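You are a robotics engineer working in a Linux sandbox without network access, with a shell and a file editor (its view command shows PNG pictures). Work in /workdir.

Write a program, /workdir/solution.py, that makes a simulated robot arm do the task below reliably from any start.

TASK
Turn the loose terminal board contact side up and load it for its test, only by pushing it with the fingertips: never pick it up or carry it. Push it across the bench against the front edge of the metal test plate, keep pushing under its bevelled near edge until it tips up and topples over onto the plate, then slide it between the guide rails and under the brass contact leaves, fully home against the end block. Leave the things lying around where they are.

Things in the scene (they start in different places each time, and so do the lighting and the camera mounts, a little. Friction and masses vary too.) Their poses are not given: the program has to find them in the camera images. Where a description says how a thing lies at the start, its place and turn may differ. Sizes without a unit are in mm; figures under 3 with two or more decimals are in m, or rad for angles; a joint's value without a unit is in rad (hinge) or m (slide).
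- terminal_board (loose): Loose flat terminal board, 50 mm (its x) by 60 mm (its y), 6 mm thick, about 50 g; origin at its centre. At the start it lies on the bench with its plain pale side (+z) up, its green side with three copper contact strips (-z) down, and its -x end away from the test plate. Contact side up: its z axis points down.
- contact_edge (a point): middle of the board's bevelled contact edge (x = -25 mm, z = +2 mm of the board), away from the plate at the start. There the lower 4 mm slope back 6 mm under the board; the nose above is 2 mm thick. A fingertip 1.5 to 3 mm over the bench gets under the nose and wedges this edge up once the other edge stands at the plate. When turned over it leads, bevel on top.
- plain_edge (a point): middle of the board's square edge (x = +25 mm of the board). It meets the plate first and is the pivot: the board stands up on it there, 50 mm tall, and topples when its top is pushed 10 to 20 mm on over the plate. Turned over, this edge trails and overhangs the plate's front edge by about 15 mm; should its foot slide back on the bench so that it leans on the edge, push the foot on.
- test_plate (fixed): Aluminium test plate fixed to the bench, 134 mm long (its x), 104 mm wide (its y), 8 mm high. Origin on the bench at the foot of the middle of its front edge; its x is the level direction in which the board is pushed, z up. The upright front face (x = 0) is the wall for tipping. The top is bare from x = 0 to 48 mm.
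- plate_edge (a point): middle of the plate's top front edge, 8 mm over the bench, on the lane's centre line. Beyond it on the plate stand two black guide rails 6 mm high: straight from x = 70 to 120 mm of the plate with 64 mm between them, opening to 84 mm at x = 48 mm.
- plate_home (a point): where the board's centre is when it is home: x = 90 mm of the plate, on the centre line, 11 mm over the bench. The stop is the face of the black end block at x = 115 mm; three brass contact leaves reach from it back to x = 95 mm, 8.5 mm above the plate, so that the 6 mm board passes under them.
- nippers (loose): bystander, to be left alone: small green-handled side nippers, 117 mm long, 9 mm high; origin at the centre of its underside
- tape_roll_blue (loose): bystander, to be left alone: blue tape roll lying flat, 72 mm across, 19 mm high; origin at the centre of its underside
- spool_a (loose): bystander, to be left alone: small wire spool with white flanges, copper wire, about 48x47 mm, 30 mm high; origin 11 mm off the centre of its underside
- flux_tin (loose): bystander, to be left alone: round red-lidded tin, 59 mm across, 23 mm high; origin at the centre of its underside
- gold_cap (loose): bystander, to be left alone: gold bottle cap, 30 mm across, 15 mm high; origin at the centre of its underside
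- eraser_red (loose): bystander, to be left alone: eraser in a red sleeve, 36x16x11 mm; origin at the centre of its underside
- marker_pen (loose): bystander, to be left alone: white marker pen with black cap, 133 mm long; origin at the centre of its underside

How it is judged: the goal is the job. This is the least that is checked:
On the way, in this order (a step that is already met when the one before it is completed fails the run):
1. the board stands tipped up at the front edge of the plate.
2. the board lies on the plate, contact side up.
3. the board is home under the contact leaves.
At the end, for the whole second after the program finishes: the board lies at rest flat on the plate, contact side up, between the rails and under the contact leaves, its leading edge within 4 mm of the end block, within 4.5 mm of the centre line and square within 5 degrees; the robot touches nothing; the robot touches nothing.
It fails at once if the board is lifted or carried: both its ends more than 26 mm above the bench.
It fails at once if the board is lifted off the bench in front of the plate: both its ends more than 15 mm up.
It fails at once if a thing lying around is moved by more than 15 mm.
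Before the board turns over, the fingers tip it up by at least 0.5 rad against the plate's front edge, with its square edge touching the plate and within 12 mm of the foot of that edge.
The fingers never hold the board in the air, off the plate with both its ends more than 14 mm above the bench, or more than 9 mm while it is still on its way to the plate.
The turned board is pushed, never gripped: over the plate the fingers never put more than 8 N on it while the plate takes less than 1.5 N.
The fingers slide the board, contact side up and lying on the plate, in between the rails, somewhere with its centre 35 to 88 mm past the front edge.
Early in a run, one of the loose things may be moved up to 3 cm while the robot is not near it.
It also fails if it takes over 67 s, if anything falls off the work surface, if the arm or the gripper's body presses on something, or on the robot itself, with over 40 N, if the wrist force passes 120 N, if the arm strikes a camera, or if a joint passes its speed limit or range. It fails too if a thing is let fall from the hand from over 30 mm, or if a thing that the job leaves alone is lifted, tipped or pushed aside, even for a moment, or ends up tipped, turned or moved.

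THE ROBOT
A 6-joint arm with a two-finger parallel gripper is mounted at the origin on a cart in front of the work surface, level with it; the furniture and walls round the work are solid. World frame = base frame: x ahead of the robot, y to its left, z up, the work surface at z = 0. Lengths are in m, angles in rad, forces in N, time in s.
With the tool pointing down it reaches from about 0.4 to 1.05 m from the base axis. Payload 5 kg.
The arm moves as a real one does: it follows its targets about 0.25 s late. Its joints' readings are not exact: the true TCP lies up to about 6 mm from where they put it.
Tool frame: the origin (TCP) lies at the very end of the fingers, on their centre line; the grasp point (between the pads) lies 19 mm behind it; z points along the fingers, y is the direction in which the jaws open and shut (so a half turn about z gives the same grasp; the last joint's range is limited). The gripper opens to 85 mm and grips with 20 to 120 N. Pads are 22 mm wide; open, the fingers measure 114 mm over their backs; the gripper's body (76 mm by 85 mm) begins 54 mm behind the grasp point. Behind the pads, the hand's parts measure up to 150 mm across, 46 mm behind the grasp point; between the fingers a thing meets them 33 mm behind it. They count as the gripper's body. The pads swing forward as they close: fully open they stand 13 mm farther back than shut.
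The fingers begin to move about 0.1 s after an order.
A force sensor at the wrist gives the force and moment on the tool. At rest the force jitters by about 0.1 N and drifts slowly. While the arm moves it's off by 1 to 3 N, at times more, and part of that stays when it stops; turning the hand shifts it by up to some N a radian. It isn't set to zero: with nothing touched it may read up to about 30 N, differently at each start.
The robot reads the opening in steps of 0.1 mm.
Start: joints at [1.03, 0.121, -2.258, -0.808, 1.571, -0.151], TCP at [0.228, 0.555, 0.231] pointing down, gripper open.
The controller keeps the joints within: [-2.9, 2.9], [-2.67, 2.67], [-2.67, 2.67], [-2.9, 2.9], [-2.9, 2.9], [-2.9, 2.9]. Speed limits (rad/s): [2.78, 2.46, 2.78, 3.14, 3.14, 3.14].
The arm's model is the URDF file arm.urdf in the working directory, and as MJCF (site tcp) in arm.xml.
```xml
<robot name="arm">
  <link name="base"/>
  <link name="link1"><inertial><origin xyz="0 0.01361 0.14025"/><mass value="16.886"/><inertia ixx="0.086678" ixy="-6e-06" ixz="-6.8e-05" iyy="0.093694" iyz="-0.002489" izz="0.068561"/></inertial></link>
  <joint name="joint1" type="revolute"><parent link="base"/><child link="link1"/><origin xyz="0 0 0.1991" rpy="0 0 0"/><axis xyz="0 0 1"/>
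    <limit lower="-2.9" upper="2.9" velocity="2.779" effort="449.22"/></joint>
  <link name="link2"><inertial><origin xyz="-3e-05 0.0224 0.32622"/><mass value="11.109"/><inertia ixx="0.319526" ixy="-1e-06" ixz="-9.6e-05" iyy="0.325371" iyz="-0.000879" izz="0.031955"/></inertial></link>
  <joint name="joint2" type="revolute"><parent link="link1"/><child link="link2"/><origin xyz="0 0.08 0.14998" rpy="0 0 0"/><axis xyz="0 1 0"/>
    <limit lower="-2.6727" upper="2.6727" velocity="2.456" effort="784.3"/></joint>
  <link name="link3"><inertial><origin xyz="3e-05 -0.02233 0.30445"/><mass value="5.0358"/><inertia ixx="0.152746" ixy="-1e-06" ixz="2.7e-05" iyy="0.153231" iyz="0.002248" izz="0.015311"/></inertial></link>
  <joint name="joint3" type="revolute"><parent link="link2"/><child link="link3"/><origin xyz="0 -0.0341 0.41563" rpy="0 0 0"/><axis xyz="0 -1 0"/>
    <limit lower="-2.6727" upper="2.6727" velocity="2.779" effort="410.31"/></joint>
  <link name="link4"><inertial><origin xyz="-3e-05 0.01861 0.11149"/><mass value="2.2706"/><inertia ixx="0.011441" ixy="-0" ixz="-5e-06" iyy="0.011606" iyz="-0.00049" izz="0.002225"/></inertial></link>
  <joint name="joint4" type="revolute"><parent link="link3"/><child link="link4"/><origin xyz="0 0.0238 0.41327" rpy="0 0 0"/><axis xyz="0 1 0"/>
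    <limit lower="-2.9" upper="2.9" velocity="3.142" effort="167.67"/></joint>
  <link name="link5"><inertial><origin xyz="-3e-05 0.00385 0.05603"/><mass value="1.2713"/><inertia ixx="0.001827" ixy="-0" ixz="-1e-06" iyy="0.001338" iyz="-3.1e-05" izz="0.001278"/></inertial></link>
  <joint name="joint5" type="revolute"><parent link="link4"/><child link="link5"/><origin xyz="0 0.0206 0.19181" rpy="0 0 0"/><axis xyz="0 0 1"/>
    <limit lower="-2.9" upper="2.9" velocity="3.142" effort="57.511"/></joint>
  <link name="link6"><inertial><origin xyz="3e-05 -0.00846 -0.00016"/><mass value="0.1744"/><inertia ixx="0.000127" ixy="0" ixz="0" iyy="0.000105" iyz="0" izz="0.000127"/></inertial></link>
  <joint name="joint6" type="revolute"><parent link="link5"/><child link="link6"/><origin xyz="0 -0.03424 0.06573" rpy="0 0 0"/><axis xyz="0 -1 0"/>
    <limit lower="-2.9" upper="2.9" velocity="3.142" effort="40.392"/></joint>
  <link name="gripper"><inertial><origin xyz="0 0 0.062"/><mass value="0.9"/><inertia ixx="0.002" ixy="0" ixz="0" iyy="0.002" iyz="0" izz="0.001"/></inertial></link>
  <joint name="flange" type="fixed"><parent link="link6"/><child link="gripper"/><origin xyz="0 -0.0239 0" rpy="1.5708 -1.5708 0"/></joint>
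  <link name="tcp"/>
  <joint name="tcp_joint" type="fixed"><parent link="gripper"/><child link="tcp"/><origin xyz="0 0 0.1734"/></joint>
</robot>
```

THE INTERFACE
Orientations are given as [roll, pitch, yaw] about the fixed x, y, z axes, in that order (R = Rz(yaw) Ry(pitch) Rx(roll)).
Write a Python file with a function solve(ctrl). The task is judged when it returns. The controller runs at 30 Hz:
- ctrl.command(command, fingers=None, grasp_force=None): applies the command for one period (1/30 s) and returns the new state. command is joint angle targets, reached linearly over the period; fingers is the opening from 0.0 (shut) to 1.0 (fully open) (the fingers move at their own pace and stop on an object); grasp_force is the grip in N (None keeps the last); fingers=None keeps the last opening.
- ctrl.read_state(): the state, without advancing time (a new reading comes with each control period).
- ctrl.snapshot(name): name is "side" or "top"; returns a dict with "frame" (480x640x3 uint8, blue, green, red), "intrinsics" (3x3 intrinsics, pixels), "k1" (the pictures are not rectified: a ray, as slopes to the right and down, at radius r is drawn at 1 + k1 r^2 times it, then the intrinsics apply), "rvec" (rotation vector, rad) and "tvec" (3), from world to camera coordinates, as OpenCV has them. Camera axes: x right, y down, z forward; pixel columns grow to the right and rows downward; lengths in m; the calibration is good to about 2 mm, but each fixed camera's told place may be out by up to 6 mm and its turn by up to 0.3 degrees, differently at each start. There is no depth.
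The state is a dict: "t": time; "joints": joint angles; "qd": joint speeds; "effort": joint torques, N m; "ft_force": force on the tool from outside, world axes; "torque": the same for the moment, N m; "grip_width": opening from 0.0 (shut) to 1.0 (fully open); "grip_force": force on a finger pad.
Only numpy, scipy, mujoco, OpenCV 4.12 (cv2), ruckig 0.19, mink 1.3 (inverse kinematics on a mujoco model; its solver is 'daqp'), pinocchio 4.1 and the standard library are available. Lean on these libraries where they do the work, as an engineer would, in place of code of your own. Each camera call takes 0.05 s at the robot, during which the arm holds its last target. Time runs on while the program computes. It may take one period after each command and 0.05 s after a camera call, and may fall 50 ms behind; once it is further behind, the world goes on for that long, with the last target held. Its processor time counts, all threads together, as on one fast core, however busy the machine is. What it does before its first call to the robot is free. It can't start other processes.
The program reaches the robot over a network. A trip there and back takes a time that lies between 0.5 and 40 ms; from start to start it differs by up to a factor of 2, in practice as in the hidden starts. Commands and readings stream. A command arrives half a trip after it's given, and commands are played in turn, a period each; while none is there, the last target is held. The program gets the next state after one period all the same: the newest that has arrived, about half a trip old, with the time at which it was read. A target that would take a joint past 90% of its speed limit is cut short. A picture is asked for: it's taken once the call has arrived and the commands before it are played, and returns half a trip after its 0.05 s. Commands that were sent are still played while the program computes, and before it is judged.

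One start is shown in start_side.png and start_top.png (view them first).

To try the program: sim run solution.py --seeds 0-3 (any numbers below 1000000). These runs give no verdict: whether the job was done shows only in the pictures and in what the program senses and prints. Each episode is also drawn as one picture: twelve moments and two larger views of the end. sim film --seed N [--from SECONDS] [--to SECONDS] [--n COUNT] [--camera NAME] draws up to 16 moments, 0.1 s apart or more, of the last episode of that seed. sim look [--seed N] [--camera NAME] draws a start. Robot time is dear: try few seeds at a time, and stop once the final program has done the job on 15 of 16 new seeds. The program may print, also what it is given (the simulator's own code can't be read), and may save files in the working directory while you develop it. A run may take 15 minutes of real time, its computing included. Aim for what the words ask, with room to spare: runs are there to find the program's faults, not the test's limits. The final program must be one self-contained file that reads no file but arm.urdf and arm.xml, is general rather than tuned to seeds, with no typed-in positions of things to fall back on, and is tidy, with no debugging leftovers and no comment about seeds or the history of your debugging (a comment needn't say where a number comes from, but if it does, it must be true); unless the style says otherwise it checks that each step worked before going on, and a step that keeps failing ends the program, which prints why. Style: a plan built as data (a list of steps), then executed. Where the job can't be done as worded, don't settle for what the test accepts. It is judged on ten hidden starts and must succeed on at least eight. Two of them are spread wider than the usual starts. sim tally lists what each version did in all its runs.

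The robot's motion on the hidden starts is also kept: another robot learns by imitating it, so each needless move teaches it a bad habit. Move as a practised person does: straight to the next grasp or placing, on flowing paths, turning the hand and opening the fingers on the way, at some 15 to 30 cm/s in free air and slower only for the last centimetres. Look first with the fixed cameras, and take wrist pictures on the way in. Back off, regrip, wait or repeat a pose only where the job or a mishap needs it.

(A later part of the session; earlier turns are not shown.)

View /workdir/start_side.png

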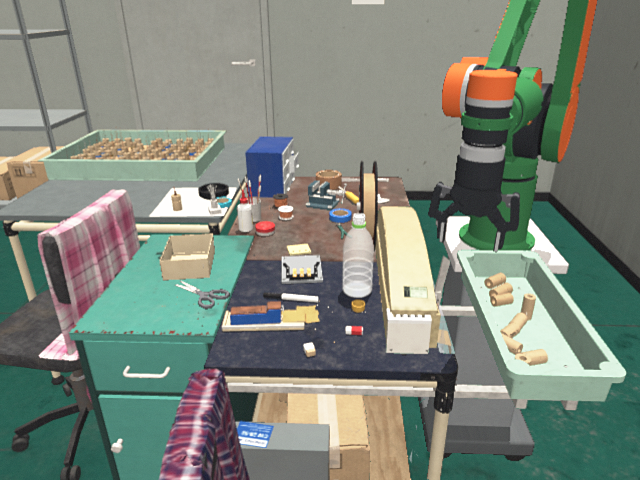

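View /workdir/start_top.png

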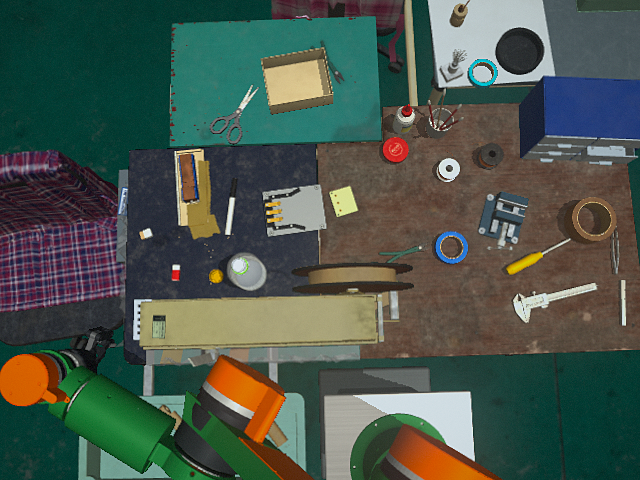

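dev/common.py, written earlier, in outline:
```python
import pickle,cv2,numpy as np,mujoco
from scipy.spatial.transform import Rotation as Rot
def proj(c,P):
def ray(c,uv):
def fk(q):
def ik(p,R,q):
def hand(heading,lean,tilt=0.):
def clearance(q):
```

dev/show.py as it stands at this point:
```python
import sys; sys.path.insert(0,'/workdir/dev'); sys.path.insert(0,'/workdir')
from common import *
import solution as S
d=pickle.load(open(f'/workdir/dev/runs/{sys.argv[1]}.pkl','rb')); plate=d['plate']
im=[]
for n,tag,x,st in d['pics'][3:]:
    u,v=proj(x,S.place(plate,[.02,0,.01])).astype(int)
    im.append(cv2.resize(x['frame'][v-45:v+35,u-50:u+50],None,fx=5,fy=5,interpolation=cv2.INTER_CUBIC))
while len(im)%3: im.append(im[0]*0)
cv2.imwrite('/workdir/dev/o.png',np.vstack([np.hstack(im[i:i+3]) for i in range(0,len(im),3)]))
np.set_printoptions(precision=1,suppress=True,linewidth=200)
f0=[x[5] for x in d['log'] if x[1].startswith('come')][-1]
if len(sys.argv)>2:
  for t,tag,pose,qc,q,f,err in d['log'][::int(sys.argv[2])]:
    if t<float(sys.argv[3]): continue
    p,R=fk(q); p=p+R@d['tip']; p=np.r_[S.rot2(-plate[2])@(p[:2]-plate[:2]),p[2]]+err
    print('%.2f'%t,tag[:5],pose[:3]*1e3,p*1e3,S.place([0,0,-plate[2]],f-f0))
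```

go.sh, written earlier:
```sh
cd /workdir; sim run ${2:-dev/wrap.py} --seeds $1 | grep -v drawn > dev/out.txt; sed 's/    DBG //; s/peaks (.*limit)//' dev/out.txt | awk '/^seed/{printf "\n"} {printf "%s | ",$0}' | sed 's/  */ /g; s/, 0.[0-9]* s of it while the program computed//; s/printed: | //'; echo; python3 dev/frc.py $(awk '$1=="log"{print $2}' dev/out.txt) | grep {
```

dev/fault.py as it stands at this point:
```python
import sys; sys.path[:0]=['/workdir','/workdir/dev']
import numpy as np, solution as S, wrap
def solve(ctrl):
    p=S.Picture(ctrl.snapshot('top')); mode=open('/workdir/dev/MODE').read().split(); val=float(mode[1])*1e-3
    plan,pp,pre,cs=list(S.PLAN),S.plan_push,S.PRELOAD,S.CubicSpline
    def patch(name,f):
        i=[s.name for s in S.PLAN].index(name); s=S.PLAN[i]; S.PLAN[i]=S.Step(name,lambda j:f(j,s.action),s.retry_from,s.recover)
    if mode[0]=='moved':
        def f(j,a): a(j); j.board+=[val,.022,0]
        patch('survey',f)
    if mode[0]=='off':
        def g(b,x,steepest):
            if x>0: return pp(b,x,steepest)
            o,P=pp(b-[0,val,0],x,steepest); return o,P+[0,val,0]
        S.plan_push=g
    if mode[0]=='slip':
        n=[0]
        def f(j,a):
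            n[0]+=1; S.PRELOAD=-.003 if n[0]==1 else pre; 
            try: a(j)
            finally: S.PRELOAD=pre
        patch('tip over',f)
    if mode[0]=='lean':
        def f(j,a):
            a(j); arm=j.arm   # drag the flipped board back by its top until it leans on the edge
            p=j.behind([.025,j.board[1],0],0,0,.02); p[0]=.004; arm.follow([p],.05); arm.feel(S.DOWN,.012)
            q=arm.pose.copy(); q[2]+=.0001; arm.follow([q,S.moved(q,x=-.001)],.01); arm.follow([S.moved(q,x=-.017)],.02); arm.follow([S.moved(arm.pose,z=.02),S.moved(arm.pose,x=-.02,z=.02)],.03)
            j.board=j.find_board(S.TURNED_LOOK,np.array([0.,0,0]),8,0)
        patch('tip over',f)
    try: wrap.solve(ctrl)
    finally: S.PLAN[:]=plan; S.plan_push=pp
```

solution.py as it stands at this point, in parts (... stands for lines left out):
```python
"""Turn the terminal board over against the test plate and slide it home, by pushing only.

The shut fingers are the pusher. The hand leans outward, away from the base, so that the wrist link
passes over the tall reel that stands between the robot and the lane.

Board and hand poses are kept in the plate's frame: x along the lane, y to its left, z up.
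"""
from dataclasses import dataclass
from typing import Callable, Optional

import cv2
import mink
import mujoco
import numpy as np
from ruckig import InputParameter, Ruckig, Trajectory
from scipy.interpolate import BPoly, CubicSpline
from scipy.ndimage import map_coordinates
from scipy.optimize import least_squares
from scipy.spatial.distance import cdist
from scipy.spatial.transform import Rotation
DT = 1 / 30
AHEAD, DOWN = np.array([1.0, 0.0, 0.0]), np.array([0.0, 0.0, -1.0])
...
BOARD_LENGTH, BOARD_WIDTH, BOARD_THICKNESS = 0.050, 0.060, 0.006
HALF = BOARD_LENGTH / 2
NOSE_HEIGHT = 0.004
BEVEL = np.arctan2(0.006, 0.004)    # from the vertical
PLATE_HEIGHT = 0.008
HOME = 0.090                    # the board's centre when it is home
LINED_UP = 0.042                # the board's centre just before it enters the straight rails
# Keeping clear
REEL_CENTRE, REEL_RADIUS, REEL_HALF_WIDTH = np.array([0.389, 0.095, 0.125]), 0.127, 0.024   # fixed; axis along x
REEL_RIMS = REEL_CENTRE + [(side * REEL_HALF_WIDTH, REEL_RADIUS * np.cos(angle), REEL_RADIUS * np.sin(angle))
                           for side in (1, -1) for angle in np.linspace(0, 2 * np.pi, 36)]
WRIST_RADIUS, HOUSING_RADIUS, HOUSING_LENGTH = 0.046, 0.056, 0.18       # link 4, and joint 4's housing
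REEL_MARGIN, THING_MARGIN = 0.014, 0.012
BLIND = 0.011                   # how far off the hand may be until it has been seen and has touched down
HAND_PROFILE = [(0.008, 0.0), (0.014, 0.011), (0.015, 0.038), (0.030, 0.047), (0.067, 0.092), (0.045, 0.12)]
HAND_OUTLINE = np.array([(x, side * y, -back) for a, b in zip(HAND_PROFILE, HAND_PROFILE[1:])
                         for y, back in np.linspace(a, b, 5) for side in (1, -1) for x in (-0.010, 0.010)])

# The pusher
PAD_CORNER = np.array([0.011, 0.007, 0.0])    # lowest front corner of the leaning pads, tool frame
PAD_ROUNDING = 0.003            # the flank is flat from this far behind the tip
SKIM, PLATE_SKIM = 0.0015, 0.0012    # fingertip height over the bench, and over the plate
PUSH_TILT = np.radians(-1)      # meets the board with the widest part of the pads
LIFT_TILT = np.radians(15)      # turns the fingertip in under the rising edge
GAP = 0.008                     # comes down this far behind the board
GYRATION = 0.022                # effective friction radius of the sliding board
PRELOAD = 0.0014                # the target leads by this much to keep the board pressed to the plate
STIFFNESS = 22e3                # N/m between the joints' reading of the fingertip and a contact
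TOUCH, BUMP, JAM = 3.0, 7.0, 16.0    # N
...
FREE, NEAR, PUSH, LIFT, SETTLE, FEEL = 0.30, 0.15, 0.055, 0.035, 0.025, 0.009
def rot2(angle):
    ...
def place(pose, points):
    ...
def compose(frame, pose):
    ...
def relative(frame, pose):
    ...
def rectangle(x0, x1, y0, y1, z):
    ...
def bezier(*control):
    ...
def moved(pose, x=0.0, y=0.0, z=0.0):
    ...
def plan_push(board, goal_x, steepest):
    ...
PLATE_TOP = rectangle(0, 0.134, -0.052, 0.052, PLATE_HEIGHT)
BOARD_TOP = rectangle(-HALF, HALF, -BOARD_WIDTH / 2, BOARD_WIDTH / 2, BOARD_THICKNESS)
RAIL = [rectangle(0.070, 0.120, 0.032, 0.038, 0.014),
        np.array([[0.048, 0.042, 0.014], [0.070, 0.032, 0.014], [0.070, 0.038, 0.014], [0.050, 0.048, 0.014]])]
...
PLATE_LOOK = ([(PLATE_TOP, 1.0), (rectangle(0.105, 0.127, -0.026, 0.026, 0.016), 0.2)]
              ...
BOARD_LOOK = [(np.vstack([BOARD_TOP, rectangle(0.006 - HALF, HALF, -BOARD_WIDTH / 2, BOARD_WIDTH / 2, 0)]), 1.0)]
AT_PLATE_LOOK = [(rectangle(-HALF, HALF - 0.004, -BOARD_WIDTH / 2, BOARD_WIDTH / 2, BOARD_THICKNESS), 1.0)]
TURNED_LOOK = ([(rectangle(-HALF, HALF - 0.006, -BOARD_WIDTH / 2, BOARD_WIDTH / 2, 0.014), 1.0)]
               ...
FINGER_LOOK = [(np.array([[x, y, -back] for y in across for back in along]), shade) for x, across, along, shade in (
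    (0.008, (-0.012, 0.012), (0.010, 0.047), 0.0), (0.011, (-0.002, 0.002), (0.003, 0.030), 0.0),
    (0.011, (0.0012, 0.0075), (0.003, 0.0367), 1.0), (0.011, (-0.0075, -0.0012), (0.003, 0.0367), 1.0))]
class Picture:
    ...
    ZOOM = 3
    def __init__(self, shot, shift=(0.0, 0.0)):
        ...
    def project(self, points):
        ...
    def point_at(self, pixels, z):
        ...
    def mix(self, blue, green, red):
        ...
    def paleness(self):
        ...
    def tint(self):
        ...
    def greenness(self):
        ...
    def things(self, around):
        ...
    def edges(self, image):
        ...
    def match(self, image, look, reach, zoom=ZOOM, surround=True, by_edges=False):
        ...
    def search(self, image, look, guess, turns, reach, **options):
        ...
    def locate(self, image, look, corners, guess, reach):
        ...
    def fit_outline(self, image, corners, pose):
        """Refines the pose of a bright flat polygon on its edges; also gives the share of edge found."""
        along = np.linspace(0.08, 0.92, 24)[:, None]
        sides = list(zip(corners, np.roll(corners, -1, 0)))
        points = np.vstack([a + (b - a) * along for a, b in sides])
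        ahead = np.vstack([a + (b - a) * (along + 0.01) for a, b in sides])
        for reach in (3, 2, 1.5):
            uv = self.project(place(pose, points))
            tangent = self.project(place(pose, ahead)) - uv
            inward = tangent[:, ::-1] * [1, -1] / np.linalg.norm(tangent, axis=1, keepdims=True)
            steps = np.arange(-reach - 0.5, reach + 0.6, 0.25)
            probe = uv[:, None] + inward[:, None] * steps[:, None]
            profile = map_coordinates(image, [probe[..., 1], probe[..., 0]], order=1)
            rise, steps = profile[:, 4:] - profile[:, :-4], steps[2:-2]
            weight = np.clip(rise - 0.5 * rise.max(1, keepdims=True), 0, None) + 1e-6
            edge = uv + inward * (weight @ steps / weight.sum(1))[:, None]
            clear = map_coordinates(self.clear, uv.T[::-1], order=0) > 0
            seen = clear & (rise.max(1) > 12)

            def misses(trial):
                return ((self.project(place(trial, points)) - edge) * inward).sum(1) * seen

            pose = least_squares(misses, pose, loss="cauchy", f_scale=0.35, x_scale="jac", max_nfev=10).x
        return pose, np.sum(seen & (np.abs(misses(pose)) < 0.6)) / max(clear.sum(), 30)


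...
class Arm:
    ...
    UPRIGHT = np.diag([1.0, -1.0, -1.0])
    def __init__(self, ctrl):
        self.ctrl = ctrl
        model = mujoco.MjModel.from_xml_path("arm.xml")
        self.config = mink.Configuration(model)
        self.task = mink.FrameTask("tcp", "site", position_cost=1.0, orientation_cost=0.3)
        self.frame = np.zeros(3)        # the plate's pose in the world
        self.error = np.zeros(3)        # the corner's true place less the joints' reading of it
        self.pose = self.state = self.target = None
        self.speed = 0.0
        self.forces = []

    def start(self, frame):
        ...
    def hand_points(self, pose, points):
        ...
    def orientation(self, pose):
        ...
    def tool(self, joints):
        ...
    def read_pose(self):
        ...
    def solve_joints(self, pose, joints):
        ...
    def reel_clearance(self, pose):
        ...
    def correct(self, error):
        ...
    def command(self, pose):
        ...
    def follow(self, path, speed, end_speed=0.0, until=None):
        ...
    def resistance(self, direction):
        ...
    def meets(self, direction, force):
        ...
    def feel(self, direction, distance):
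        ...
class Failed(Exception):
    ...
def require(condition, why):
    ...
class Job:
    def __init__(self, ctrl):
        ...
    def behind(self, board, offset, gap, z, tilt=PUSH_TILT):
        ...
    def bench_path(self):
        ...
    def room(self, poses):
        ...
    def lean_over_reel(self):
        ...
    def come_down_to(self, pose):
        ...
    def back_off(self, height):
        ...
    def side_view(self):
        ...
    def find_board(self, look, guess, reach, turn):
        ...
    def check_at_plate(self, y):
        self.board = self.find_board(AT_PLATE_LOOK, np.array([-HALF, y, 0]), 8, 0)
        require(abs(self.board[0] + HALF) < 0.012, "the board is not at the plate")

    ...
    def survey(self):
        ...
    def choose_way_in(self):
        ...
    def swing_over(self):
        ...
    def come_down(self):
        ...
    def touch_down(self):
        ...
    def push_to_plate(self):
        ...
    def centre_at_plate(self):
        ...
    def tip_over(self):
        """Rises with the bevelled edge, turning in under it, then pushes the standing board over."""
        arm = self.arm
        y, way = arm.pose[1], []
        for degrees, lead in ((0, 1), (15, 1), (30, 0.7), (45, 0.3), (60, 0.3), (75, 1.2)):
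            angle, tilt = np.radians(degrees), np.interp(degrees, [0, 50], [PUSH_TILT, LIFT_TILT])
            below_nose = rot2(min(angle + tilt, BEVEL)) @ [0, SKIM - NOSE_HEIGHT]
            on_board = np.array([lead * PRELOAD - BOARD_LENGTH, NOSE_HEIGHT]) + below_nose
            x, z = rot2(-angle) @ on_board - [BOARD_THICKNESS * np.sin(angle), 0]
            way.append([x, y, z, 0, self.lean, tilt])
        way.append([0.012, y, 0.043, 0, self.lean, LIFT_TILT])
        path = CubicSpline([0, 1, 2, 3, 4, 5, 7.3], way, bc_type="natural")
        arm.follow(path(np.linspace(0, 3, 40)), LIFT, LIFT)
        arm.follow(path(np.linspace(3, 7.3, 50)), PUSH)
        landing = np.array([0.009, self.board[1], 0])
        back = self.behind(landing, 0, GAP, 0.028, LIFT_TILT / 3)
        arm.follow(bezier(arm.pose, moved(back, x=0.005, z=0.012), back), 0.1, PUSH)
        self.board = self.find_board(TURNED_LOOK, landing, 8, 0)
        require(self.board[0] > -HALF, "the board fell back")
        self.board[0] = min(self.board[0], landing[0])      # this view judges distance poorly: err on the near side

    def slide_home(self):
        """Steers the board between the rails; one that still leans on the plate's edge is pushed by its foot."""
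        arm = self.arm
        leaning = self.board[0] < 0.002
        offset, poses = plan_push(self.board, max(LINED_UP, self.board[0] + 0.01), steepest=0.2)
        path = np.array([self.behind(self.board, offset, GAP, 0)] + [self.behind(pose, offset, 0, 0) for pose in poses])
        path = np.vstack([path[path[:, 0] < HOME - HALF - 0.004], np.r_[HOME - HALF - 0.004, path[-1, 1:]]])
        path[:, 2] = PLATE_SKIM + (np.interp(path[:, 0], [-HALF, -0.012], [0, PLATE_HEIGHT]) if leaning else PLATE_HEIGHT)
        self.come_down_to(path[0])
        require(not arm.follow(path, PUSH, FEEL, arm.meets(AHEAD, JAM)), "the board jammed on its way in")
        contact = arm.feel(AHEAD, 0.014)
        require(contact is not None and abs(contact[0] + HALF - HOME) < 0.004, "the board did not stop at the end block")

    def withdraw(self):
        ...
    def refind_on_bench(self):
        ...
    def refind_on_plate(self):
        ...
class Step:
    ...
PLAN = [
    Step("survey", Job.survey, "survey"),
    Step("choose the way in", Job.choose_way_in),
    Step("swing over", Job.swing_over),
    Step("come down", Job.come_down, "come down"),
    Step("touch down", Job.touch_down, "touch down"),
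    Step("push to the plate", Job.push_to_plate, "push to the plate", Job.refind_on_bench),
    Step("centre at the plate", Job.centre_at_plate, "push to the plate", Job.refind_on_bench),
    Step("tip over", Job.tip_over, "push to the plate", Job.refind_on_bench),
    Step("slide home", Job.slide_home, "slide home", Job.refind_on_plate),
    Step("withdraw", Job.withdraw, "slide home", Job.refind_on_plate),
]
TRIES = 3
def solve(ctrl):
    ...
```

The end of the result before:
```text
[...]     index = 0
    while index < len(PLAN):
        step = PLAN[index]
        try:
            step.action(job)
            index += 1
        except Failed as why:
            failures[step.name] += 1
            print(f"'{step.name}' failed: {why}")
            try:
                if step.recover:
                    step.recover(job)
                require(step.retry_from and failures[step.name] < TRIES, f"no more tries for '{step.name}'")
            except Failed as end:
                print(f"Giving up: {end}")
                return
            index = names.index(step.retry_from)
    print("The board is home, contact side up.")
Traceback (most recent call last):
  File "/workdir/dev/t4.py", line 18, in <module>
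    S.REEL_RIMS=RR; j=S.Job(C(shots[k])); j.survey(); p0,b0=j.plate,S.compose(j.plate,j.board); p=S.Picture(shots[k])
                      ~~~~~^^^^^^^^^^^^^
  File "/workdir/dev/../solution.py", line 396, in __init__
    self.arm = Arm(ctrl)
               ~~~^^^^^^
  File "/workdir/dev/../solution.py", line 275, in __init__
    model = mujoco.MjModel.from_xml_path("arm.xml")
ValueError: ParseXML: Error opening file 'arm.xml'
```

```bash
cd /workdir; ln -sf ../arm.xml dev/arm.xml; python3 - <<'E'
for fn in ('solution.py','dev/solution_dbg.py'):
    s=open(fn).read()
    def rep(a,b):
        global s
        assert a in s,a
        s=s.replace(a,b)
    rep('''        path[:, 2] = PLATE_SKIM + (np.interp(path[:, 0], [-HALF, -0.012], [0, PLATE_HEIGHT]) if leaning else PLATE_HEIGHT)
''','''        path[:, 2] = PLATE_SKIM + np.interp(path[:, 0], [-HALF, -0.012], [0 if leaning else PLATE_HEIGHT, PLATE_HEIGHT])
''')
    rep('"the board did not stop at the end block"','"the board is not at the end block"')
    rep('''passes over the tall reel that stands between the robot and the lane.
''','''passes over the tall reel that stands between the robot and the lane. The pads are too blunt to wedge
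the bevel up by a level push, so they keep the board pressed to the plate and rise with its edge.
''')
    rep('''HAND_PROFILE = [''','''# The shut hand's outline: (distance from the tool axis, distance behind the tip).
HAND_PROFILE = [''')
    rep('''        y, way = arm.pose[1], []
''','''        y, way = arm.pose[1], []
        # The fingertip sticks to the edge, so it follows the edge's arc; the lead is in units of PRELOAD.
''')
    rep('''        self.forces = []
''','''        self.forces = []                # one reading a period, in the plate's axes
''')
    open(fn,'w').write(s)
E
awk 'length>120' solution.py; cd dev; python3 t4.py | tail -19
cat > t6.py <<'E'
import sys; sys.path.insert(0,'..')
from common import *
import solution as S
np.set_printoptions(precision=3,suppress=True,linewidth=200)
d=pickle.load(open('s0.pkl','rb'))
for nm,uv,y in (('glue cap',(239,190),-.05),('brush',(254.7,174),-.12),('glue foot',(241,231),-.035)):
    o,r=ray(d['side'],uv); print(nm,o+r*(y-o[1])/r[1])
im=cv2.resize(d['top']['frame'][90:170,370:480],None,fx=4,fy=4)
for P in ([.775,-.045,0],[.775,-.045,.125],[.77,-.125,0],[.745,-.13,.14]): print(proj(d['top'],P))
shots=pickle.load(open('shots.pkl','rb')); st=d['state']
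class C:
    def __init__(s,d): s.d=d
    def snapshot(s,n): return s.d
    def read_state(s): return st
pts=np.vstack([S.HAND_OUTLINE]+[[[.048*np.cos(a),.048*np.sin(a),-z] for a in np.arange(0,6.3,.5)] for z in np.arange(.09,.31,.02)])
out=[]
for k,sh in shots.items():
    j=S.Job(C(sh)); j.survey(); j.choose_way_in()
    P=list(j.bench_path()[::10])+[j.touch_spot,np.array([-.045,0,.02,0,j.lean,.12]),np.array([-.033,0,.035,0,j.lean,.26]),np.array([-.024,0,.028,0,j.lean,.1])]
    W=np.vstack([j.arm.hand_points(p,pts) for p in P])
    f=lambda c,r,h:np.hypot(np.maximum(0,np.linalg.norm(W[:,:2]-c,axis=1)-r),np.maximum(0,W[:,2]-h)).min()
    out.append((round(min(f([.775,-.045],.022,.09),f([.775,-.045],.01,.13),f([.77,-.125],.04,.15))*1e3),round(1e3*min(j.arm.reel_clearance(p) for p in P)),k))
print(sorted(out)[:6],sorted(out,key=lambda o:o[1])[:4])
E
python3 t6.py
```

```text
6 0.01 0.462 [-0.02  0.05 -0.02] [ 0.01  0.1  -0.3 ]
6 0.02 0.452 [ 0.05 -0.06  0.05] [-0.   -0.04  0.01]
6 0.03 0.442 [ 0.13 -0.13  0.11] [-0.   -0.03 -0.05]
9 0.01 0.483 [ 0.07 -0.04  0.05] [-0.  0.  0.]
9 0.02 0.473 [ 0.09 -0.09  0.07] [ 0.05 -0.   -0.05]
9 0.03 0.463 [0.03 0.   0.02] [ 0.1  -0.08  0.19]
110 0.01 0.465 [-0.03  0.03 -0.03] [ 0.05  0.01 -0.14]
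110 0.02 0.455 [-0.05  0.05 -0.04] [ 0.12 -0.02 -0.21]
110 0.03 0.445 [-0.07  0.06 -0.06] [ 0.09 -0.14  0.12]
172 0.01 0.47 [-0.01 -0.01 -0.01] [ 0.02  0.07 -0.19]
172 0.02 0.46 [ 0.04 -0.04  0.03] [ 0.02  0.1  -0.16]
172 0.03 0.45 [ 0.08 -0.07  0.06] [ 0.05  0.24 -0.38]
186 0.01 0.464 [-0.04  0.05 -0.03] [ 0.   -0.04  0.08]
186 0.02 0.454 [ 0.01 -0.05  0.01] [ 0.01 -0.07  0.  ]
186 0.03 0.444 [-0.08  0.09 -0.06] [ 0.01 -0.06 -0.14]
102 0.01 0.473 [-0.12  0.09 -0.11] [ 0.31 -0.05 -0.02]
102 0.02 0.463 [-0.27  0.23 -0.25] [ 0.31 -0.02 -0.14]
102 0.03 0.453 [-0.4   0.4  -0.38] [ 0.32  0.04 -0.25]
[0.79 0.76 0.   0.   0.   0.   0.   0.   0.05] [1.   1.   0.37 0.15 0.19 1.03 0.28 0.5  0.08]
glue cap [ 0.752 -0.05   0.113]
brush [ 0.714 -0.12   0.14 ]
glue foot [ 0.755 -0.035 -0.016]
[412.505 125.913]
[421.83  105.098]
[446.69  128.161]
[463.813 116.057]
Traceback (most recent call last):
  File "/workdir/dev/t6.py", line 18, in <module>
    j=S.Job(C(sh)); j.survey(); j.choose_way_in()
                    ~~~~~~~~^^
  File "/workdir/dev/../solution.py", line 487, in survey
    require(share > 0.5 and np.linalg.norm((again - board)[:2]) < 0.001, "the board moved between the pictures")
    ~~~~~~~^^^^^^^^^^^^^^^^^^^^^^^^^^^^^^^^^^^^^^^^^^^^^^^^^^^^^^^^^^^^^^^^^^^^^^^^^^^^^^^^^^^^^^^^^^^^^^^^^^^^^
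  File "/workdir/dev/../solution.py", line 392, in require
    raise Failed(why)
solution.Failed: the board moved between the pictures
```

```bash
cd /workdir/dev; sed -i 's/for reach in (3, 2, 1.5):/for reach in (3, 3, 2, 1.5, 1.5):/; s/\[:2\]) < 0.001, "the board moved/[:2]) < 0.002, "the board moved/' ../solution.py solution_dbg.py; sed -i 's/\[.775,-.045\]/[.746,-.04]/g; s/\[.77,-.125\],.04,.15/[.74,-.118],.035,.145/; s/.01,.13)/.01,.118)/' t6.py
cat >> t6.py <<'E'
E=[]
for k,sh in shots.items():
    p=S.Picture(sh); j=S.Job(C(sh)); j.survey(); b=S.compose(j.plate,j.board); a,s=p.fit_outline(p.paleness(),S.BOARD_TOP,b); E.append((round(np.linalg.norm((a-b)[:2])*1e3,2),k))
print(sorted(E)[-4:])
E
python3 t6.py | tail -2; python3 t4.py | tail -1
```

```text
[(0, 24, 189), (0, 32, 147), (4, 29, 129), (4, 46, 196), (7, 27, 174), (10, 17, 115)] [(24, 13, 114), (31, 13, 132), (119, 13, 166), (83, 13, 199)]
[(np.float64(0.0), 197), (np.float64(0.0), 198), (np.float64(0.0), 199), (np.float64(0.01), 100)]
[0.81 0.78 0.   0.   0.   0.   0.   0.   0.06] [1.   1.   0.37 0.15 0.18 0.41 0.1  0.5  0.09]
```

```bash
cd /workdir/dev; cat > t7.py <<'E'
exec(open('t6.py').read().split('out=[]')[0])
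for k in (189,147,129,196,174,115):
    j=S.Job(C(shots[k])); j.survey(); j.choose_way_in()
    P=list(j.bench_path()[::10])+[j.touch_spot,np.array([-.045,0,.02,0,j.lean,.12]),np.array([-.033,0,.035,0,j.lean,.26]),np.array([-.024,0,.028,0,j.lean,.1])]
    f=lambda W,c,r,h:round(1e3*np.hypot(np.maximum(0,np.linalg.norm(W[:,:2]-c,axis=1)-r),np.maximum(0,W[:,2]-h)).min())
    print(k,j.plate,np.degrees([j.lean,j.start_tilt]).round(),[(f(W,[.746,-.04],.022,.09),f(W,[.746,-.04],.01,.118),f(W,[.74,-.118],.035,.145)) for W in (j.arm.hand_points(p,pts) for p in P)])
T=[]
for i in (0,):
    d=pickle.load(open(f's{i}.pkl','rb'))
    X,Z=np.meshgrid(np.arange(.82,.66,-.0003),np.arange(.17,-.02,-.0003)); uv=proj(d['side'],np.stack([X,X*0-.06,Z],-1)).astype('f4'); a=cv2.remap(d['side']['frame'],uv[...,0],uv[...,1],cv2.INTER_CUBIC)
    Y,X=np.meshgrid(np.arange(.02,-.19,-.0003),np.arange(.84,.65,-.0003)); uv=proj(d['top'],np.stack([X,Y,X*0+.1],-1)).astype('f4'); b=cv2.remap(d['top']['frame'],uv[...,0],uv[...,1],cv2.INTER_CUBIC)
    cv2.imwrite('o.png',np.hstack([a[:630],b[:630]]))
E
python3 t7.py | tail -6
```

View /workdir/dev/o.png

```text
189 [0.607 0.12  1.761] [22. -1.] [(6, 14, 41), (31, 35, 70), (49, 56, 94), (72, 81, 119), (0, 8, 30), (70, 74, 107), (72, 72, 99), (92, 97, 131)]
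147 [0.602 0.023 1.596] [22. -1.] [(25, 36, 8), (25, 34, 18), (27, 36, 26), (29, 38, 34), (30, 41, 0), (31, 43, 30), (30, 42, 30), (32, 44, 48)]
129 [0.584 0.009 1.803] [24. -1.] [(42, 47, 12), (39, 43, 21), (36, 43, 28), (36, 43, 37), (45, 51, 4), (33, 45, 28), (34, 46, 26), (42, 53, 50)]
196 [0.505 0.004 1.823] [36. -1.] [(67, 61, 6), (62, 55, 25), (67, 61, 42), (74, 68, 62), (69, 63, 4), (83, 75, 56), (87, 79, 53), (92, 86, 77)]
174 [0.594 0.04  1.818] [24. -1.] [(16, 26, 18), (23, 29, 36), (30, 35, 47), (38, 42, 58), (17, 24, 7), (33, 37, 46), (36, 40, 41), (51, 55, 68)]
115 [0.565 0.06  1.761] [24. -1.] [(35, 40, 16), (38, 46, 39), (49, 54, 61), (67, 70, 85), (36, 42, 10), (67, 70, 75), (70, 70, 70), (83, 87, 98)]
```

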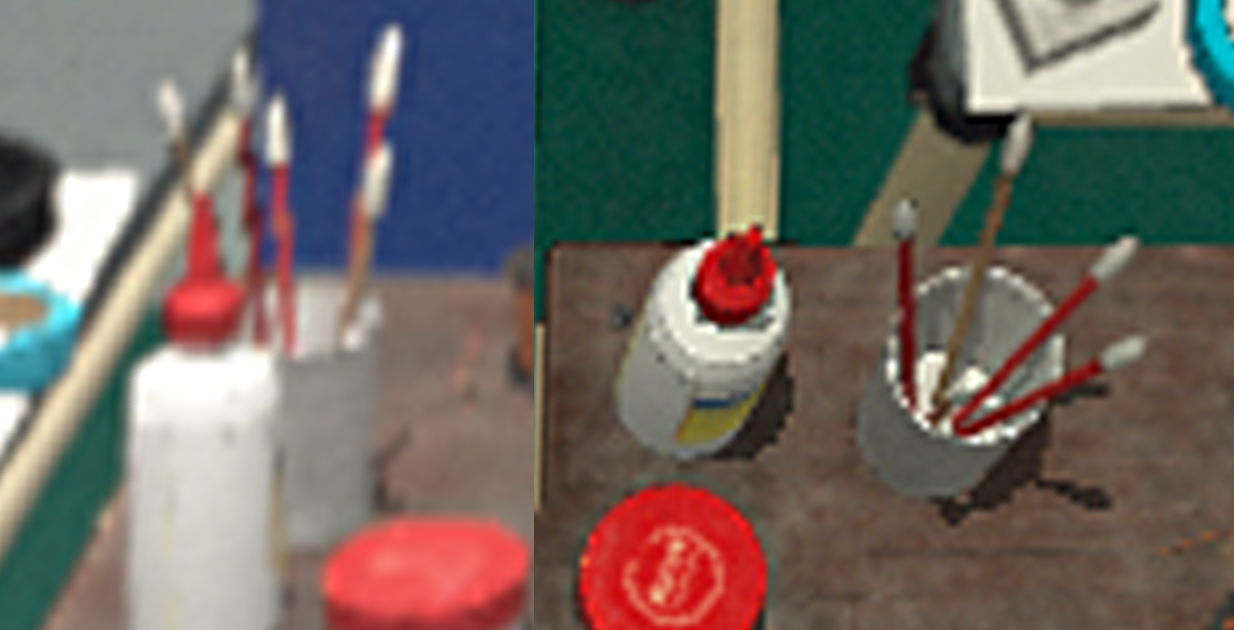

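```bash
cd /workdir/dev; cat > t7.py <<'E'
exec(open('t6.py').read().split('out=[]')[0])
out=[]
for k in shots:
    j=S.Job(C(shots[k])); j.survey(); j.choose_way_in()
    P=list(j.bench_path()[::10])+[j.touch_spot,np.array([-.045,0,.02,0,j.lean,.12]),np.array([-.033,0,.035,0,j.lean,.26])]
    W=np.vstack([j.arm.hand_points(p,pts) for p in P])
    f=lambda c,r,h:round(1e3*np.hypot(np.maximum(0,np.linalg.norm(W[:,:2]-c,axis=1)-r),np.maximum(0,W[:,2]-h)).min())
    g=(f([.757,-.04],.022,.075),f([.757,-.04],.011,.115),f([.745,-.113],.025,.075),f([.722,-.112],.004,.13),f([.722,-.158],.004,.145))
    out.append((min(g),k,g))
print(*sorted(out)[:7],sep='\n')
E
python3 t7.py | tail -7; grep -c DBG ../solution.py
cd ..; sed -i 's/^import solution as S/import solution_dbg as S/; s#sys.path.insert(0,./workdir.)#sys.path.insert(0,"/workdir/dev")#' dev/wrap.py; sed -i 's/solution as S, wrap/solution_dbg as S, wrap/' dev/fault.py; diff <(grep -v DBG dev/solution_dbg.py) solution.py; bash dev/go.sh 10,147,172,186,189
sed -i 's/x=-.017)\],.02)/x=-.024)],.02)/' dev/fault.py; echo "lean 0" > dev/MODE; bash dev/go.sh 0 dev/fault.py; python3 dev/show.py 542_102
```

View /workdir/dev/o.png

```text
(5, 189, (5, 16, 49, 50, 93))
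(18, 147, (36, 44, 23, 18, 44))
(20, 129, (44, 53, 30, 20, 42))
(22, 106, (22, 28, 75, 82, 126))
(22, 176, (22, 22, 72, 82, 128))
(24, 196, (80, 65, 56, 24, 29))
(25, 174, (27, 34, 35, 25, 60))
0
510c510
<         room, self.start_tilt, self.lean = max(options)
---
>         _, self.start_tilt, self.lean = max(options)

seed 10: ran (15.83 s) | : {'wrist_N': 23.66, 'joint_speed': 0.23} | way 12 [-1. 30.] [-113.1 -11.2 0. ] | look [-64.7 -5.3 8.3] 0.96 | hand [ 2.8 -3.8 2.8] 0.96 | push [-69.4 -6.6 8.3] [-25. 0. 0.] | wall [-49.1 0.8 1.5] | look [-21.1 3.2 0. ] 0.93 | look [12.1 1. 0. ] 0.91 | home [64.1 1.1 9.2] | look [92.5 -1.2 0. ] 0.86 | The board is home, contact side up. | log 512_65 | 
seed 147: ran (16.02 s) | : {'wrist_N': 19.97, 'joint_speed': 0.24} | way 12 [-1. 22.] [-100.6 -8.1 0. ] | look [-54.4 -1.7 4.3] 0.91 | hand [ 0. -0.6 3.4] 0.96 | push [-56.8 -4. 4.3] [-25. 0. 0.] | wall [-47.7 -1.7 1.5] | look [-15.6 1. 0. ] 0.94 | look [13.7 0.4 0. ] 0.9 | home [64.2 -0.4 9.2] | look [94.2 -0.6 0. ] 0.85 | The board is home, contact side up. | log 595_22 | 
seed 172: ran (15.19 s) | : {'wrist_N': 20.99, 'joint_speed': 0.23} | way 12 [-1. 36.] [-92.5 4.2 0. ] | look [-46.4 1.5 -5.7] 0.91 | hand [ 4.2 -7.1 2.6] 0.94 | push [-48.6 1.5 -7.7] [-25. 0. -0.] | wall [-49.9 -1.7 1.5] | look [-22.9 1.2 0. ] 0.94 | look [11.1 1.2 0. ] 0.88 | home [64. 2. 9.2] | look [90. -1.8 0. ] 0.87 | The board is home, contact side up. | log 479_101 | 
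seed 186: ran (15.54 s) | : {'wrist_N': 18.82, 'joint_speed': 0.27} | way 12 [-1. 38.] [-109.1 13.3 0. ] | look [-65.1 7.5 -1.7] 0.95 | hand [-5. -5.5 2.7] 0.96 | push [-65.1 7.4 0.3] [-25. 0. 0.] | wall [-50.6 6.2 1.4] | look [-21.2 0.7 0. ] 0.9 | look [9. 0.7 0. ] 0.86 | home [64. 1.8 9.2] | look [89.9 -0.9 0. ] 0.75 | The board is home, contact side up. | log 471_89 | 
seed 189: ran (16.52 s) | : {'wrist_N': 18.21, 'joint_speed': 0.22} | way 12 [-1. 22.] [-133. -10.7 0. ] | look [-88.3 -9.8 -8.2] 0.95 | hand [ 2.5 -10.9 3.5] 0.95 | push [-88.1 -8.8 -10.2] [-25. 0. -0.] | wall [-47.7 -7.8 1.5] | look [-21.3 2.1 0. ] 0.92 | look [12.8 0.8 0. ] 0.9 | home [64.3 -0.1 9.2] | look [93.7 0.5 0. ] 0.86 | The board is home, contact side up. | log 609_123 | 5 run | 
512_65 {'touch': 15, 'push ': 27, 'tip o': 18, 'slide': 5, 'withd': 14} 
595_22 {'touch': 11, 'push ': 22, 'tip o': 19, 'slide': 7, 'withd': 12} 
479_101 {'touch': 12, 'push ': 24, 'tip o': 17, 'slide': 5, 'withd': 13} 
471_89 {'touch': 10, 'push ': 22, 'tip o': 17, 'slide': 3, 'withd': 11} 
609_123 {'touch': 10, 'push ': 20, 'tip o': 16, 'slide': 4, 'withd': 10} 

seed 0: ran (20.75 s) | : {'wrist_N': 20.7, 'joint_speed': 0.21} | way 12 [-1. 30.] [-99.5 13.7 0. ] | look [-54.8 7.3 9.3] 0.96 | hand [-0.2 -8.9 2.7] 0.95 | push [-54.8 7.4 5.3] [-25. -0. 0.] | wall [-51.5 9.4 1.5] | look [-20.4 1.9 0. ] 0.9 | look [9.3 1. 0. ] 0.94 | look [1.7 1.6 0. ] 0.94 | home [64.3 1.3 9.2] | look [90.3 -0.8 0. ] 0.85 | The board is home, contact side up. | log 542_102 | 1 run | 
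542_102 {'touch': 11, 'push ': 23, 'tip o': 18, 'slide': 9, 'withd': 13}
```

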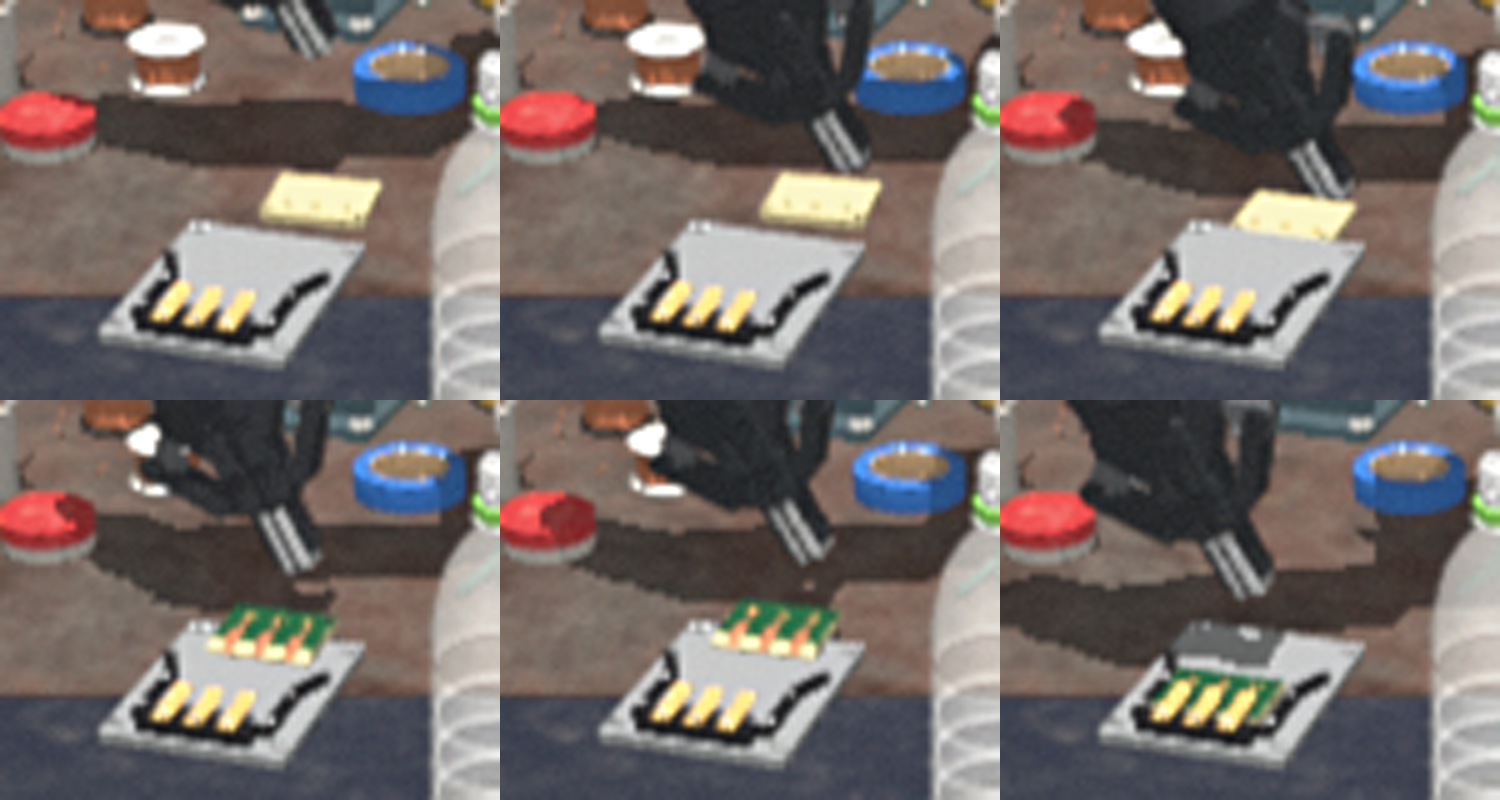

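```bash
cd /workdir; sed -i 's/+ HALF) < 0.012, "the board is not at the plate"/+ HALF) < 0.018, "the board is not at the plate"/' solution.py dev/solution_dbg.py; sim run solution.py --seeds 5000-5007 | grep -v drawn | sed 's/peaks (.*limit)//' | awk '/^seed/{printf "\n"} {printf "%s | ",$0}' | sed 's/  */ /g'
```

```text

seed 5000: ran (15.96 s, 0.06 s of it while the program computed) | : {'wrist_N': 24.67, 'joint_speed': 0.2} | printed: | The board is home, contact side up. | 
seed 5001: ran (15.47 s) | : {'wrist_N': 20.88, 'joint_speed': 0.22} | printed: | The board is home, contact side up. | 
seed 5002: ran (15.82 s, 0.05 s of it while the program computed) | : {'wrist_N': 19.84, 'joint_speed': 0.19} | printed: | The board is home, contact side up. | 
seed 5003: ran (16.03 s) | : {'wrist_N': 22.45, 'joint_speed': 0.21} | printed: | The board is home, contact side up. | 
seed 5004: ran (17.3 s, 0.1 s of it while the program computed) | : {'wrist_N': 27.23, 'joint_speed': 0.25} | printed: | The board is home, contact side up. | 
seed 5005: ran (15.92 s) | : {'wrist_N': 18.39, 'joint_speed': 0.25} | printed: | The board is home, contact side up. | 
seed 5006: ran (16.24 s) | : {'wrist_N': 19.19, 'joint_speed': 0.22} | printed: | The board is home, contact side up. | 
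seed 5007: ran (15.61 s) | : {'wrist_N': 23.71, 'joint_speed': 0.21} | printed: | The board is home, contact side up. | 8 run |
```

```bash
cd /workdir; sim run solution.py --seeds 5008-5015 | grep -v drawn | sed 's/peaks (.*limit)//' | awk '/^seed/{printf "\n"} {printf "%s | ",$0}' | sed 's/  */ /g'; echo; sim tally | tail -6
python3 - <<'E'
import cv2,glob,numpy as np
T=[]
for s in range(5000,5016):
    im=cv2.imread(sorted(glob.glob(f'pics/film_*_{s}.png'))[-1])[675:,600:]
    t=cv2.convertScaleAbs(cv2.resize(im[185:275,235:345],(400,328),interpolation=cv2.INTER_CUBIC),alpha=1.5); cv2.putText(t,str(s),(5,20),0,.7,(0,255,255),2); T.append(t)
cv2.imwrite('dev/o.png',np.vstack([np.hstack(T[i:i+4]) for i in range(0,16,4)]))
E
```

View /workdir/dev/o.png

```text

seed 5008: ran (16.07 s) | : {'wrist_N': 20.95, 'joint_speed': 0.24} | printed: | The board is home, contact side up. | 
seed 5009: ran (15.19 s) | : {'wrist_N': 21.4, 'joint_speed': 0.23} | printed: | The board is home, contact side up. | 
seed 5010: ran (15.9 s) | : {'wrist_N': 20.06, 'joint_speed': 0.3} | printed: | The board is home, contact side up. | 
seed 5011: ran (15.43 s) | : {'wrist_N': 22.21, 'joint_speed': 0.2} | printed: | The board is home, contact side up. | 
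seed 5012: ran (15.44 s) | : {'wrist_N': 24.61, 'joint_speed': 0.21} | printed: | The board is home, contact side up. | 
seed 5013: ran (15.89 s, 0.05 s of it while the program computed) | : {'wrist_N': 20.81, 'joint_speed': 0.2} | printed: | The board is home, contact side up. | 
seed 5014: ran (15.66 s, 0.06 s of it while the program computed) | : {'wrist_N': 24.13, 'joint_speed': 0.22} | printed: | The board is home, contact side up. | 
seed 5015: ran (16.24 s) | : {'wrist_N': 19.48, 'joint_speed': 0.18} | printed: | The board is home, contact side up. | 8 run | 
version 10, dev/wrap.py: 14 runs, on seeds 2-7,106,110,114,134,167,196; peak wrist force 28 N, highest fall 3 mm, largest shift of a thing to be left alone 0 mm
version 11, dev/watch.py: 10 runs, on seeds 20-29; peak wrist force 0 N, highest fall 0 mm, largest shift of a thing to be left alone 0 mm
version 12, dev/fault.py: 6 runs, on seeds 0-1,8-11; peak wrist force 30 N, highest fall 3 mm, largest shift of a thing to be left alone 0 mm
version 13, dev/wrap.py: 5 runs, on seeds 10,147,172,186,189; peak wrist force 24 N, highest fall 3 mm, largest shift of a thing to be left alone 0 mm
version 14, dev/fault.py: 1 runs, on seeds 0; peak wrist force 21 N, highest fall 2 mm, largest shift of a thing to be left alone 0 mm
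version 15, solution.py as it stands: 16 runs, on seeds 5000-5015; peak wrist force 27 N, highest fall 3 mm, largest shift of a thing to be left alone 0 mm
```

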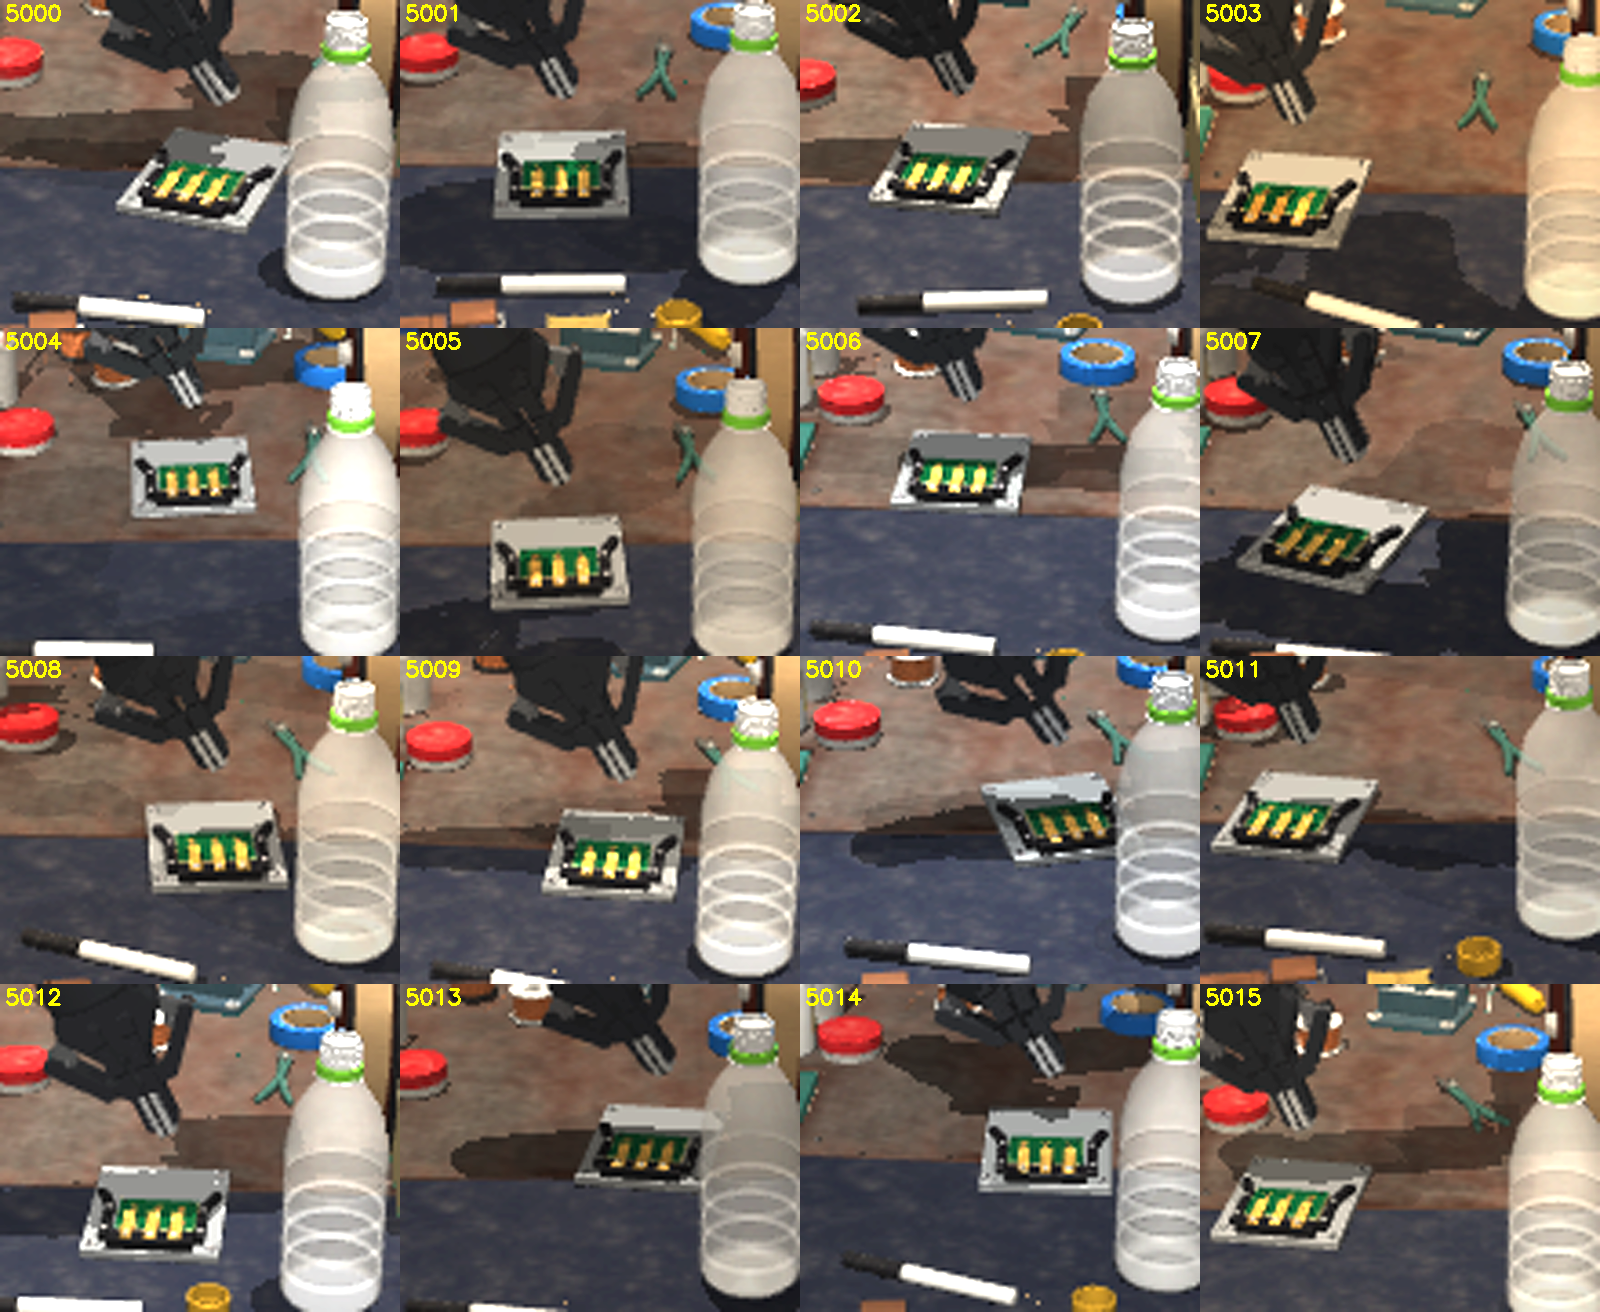

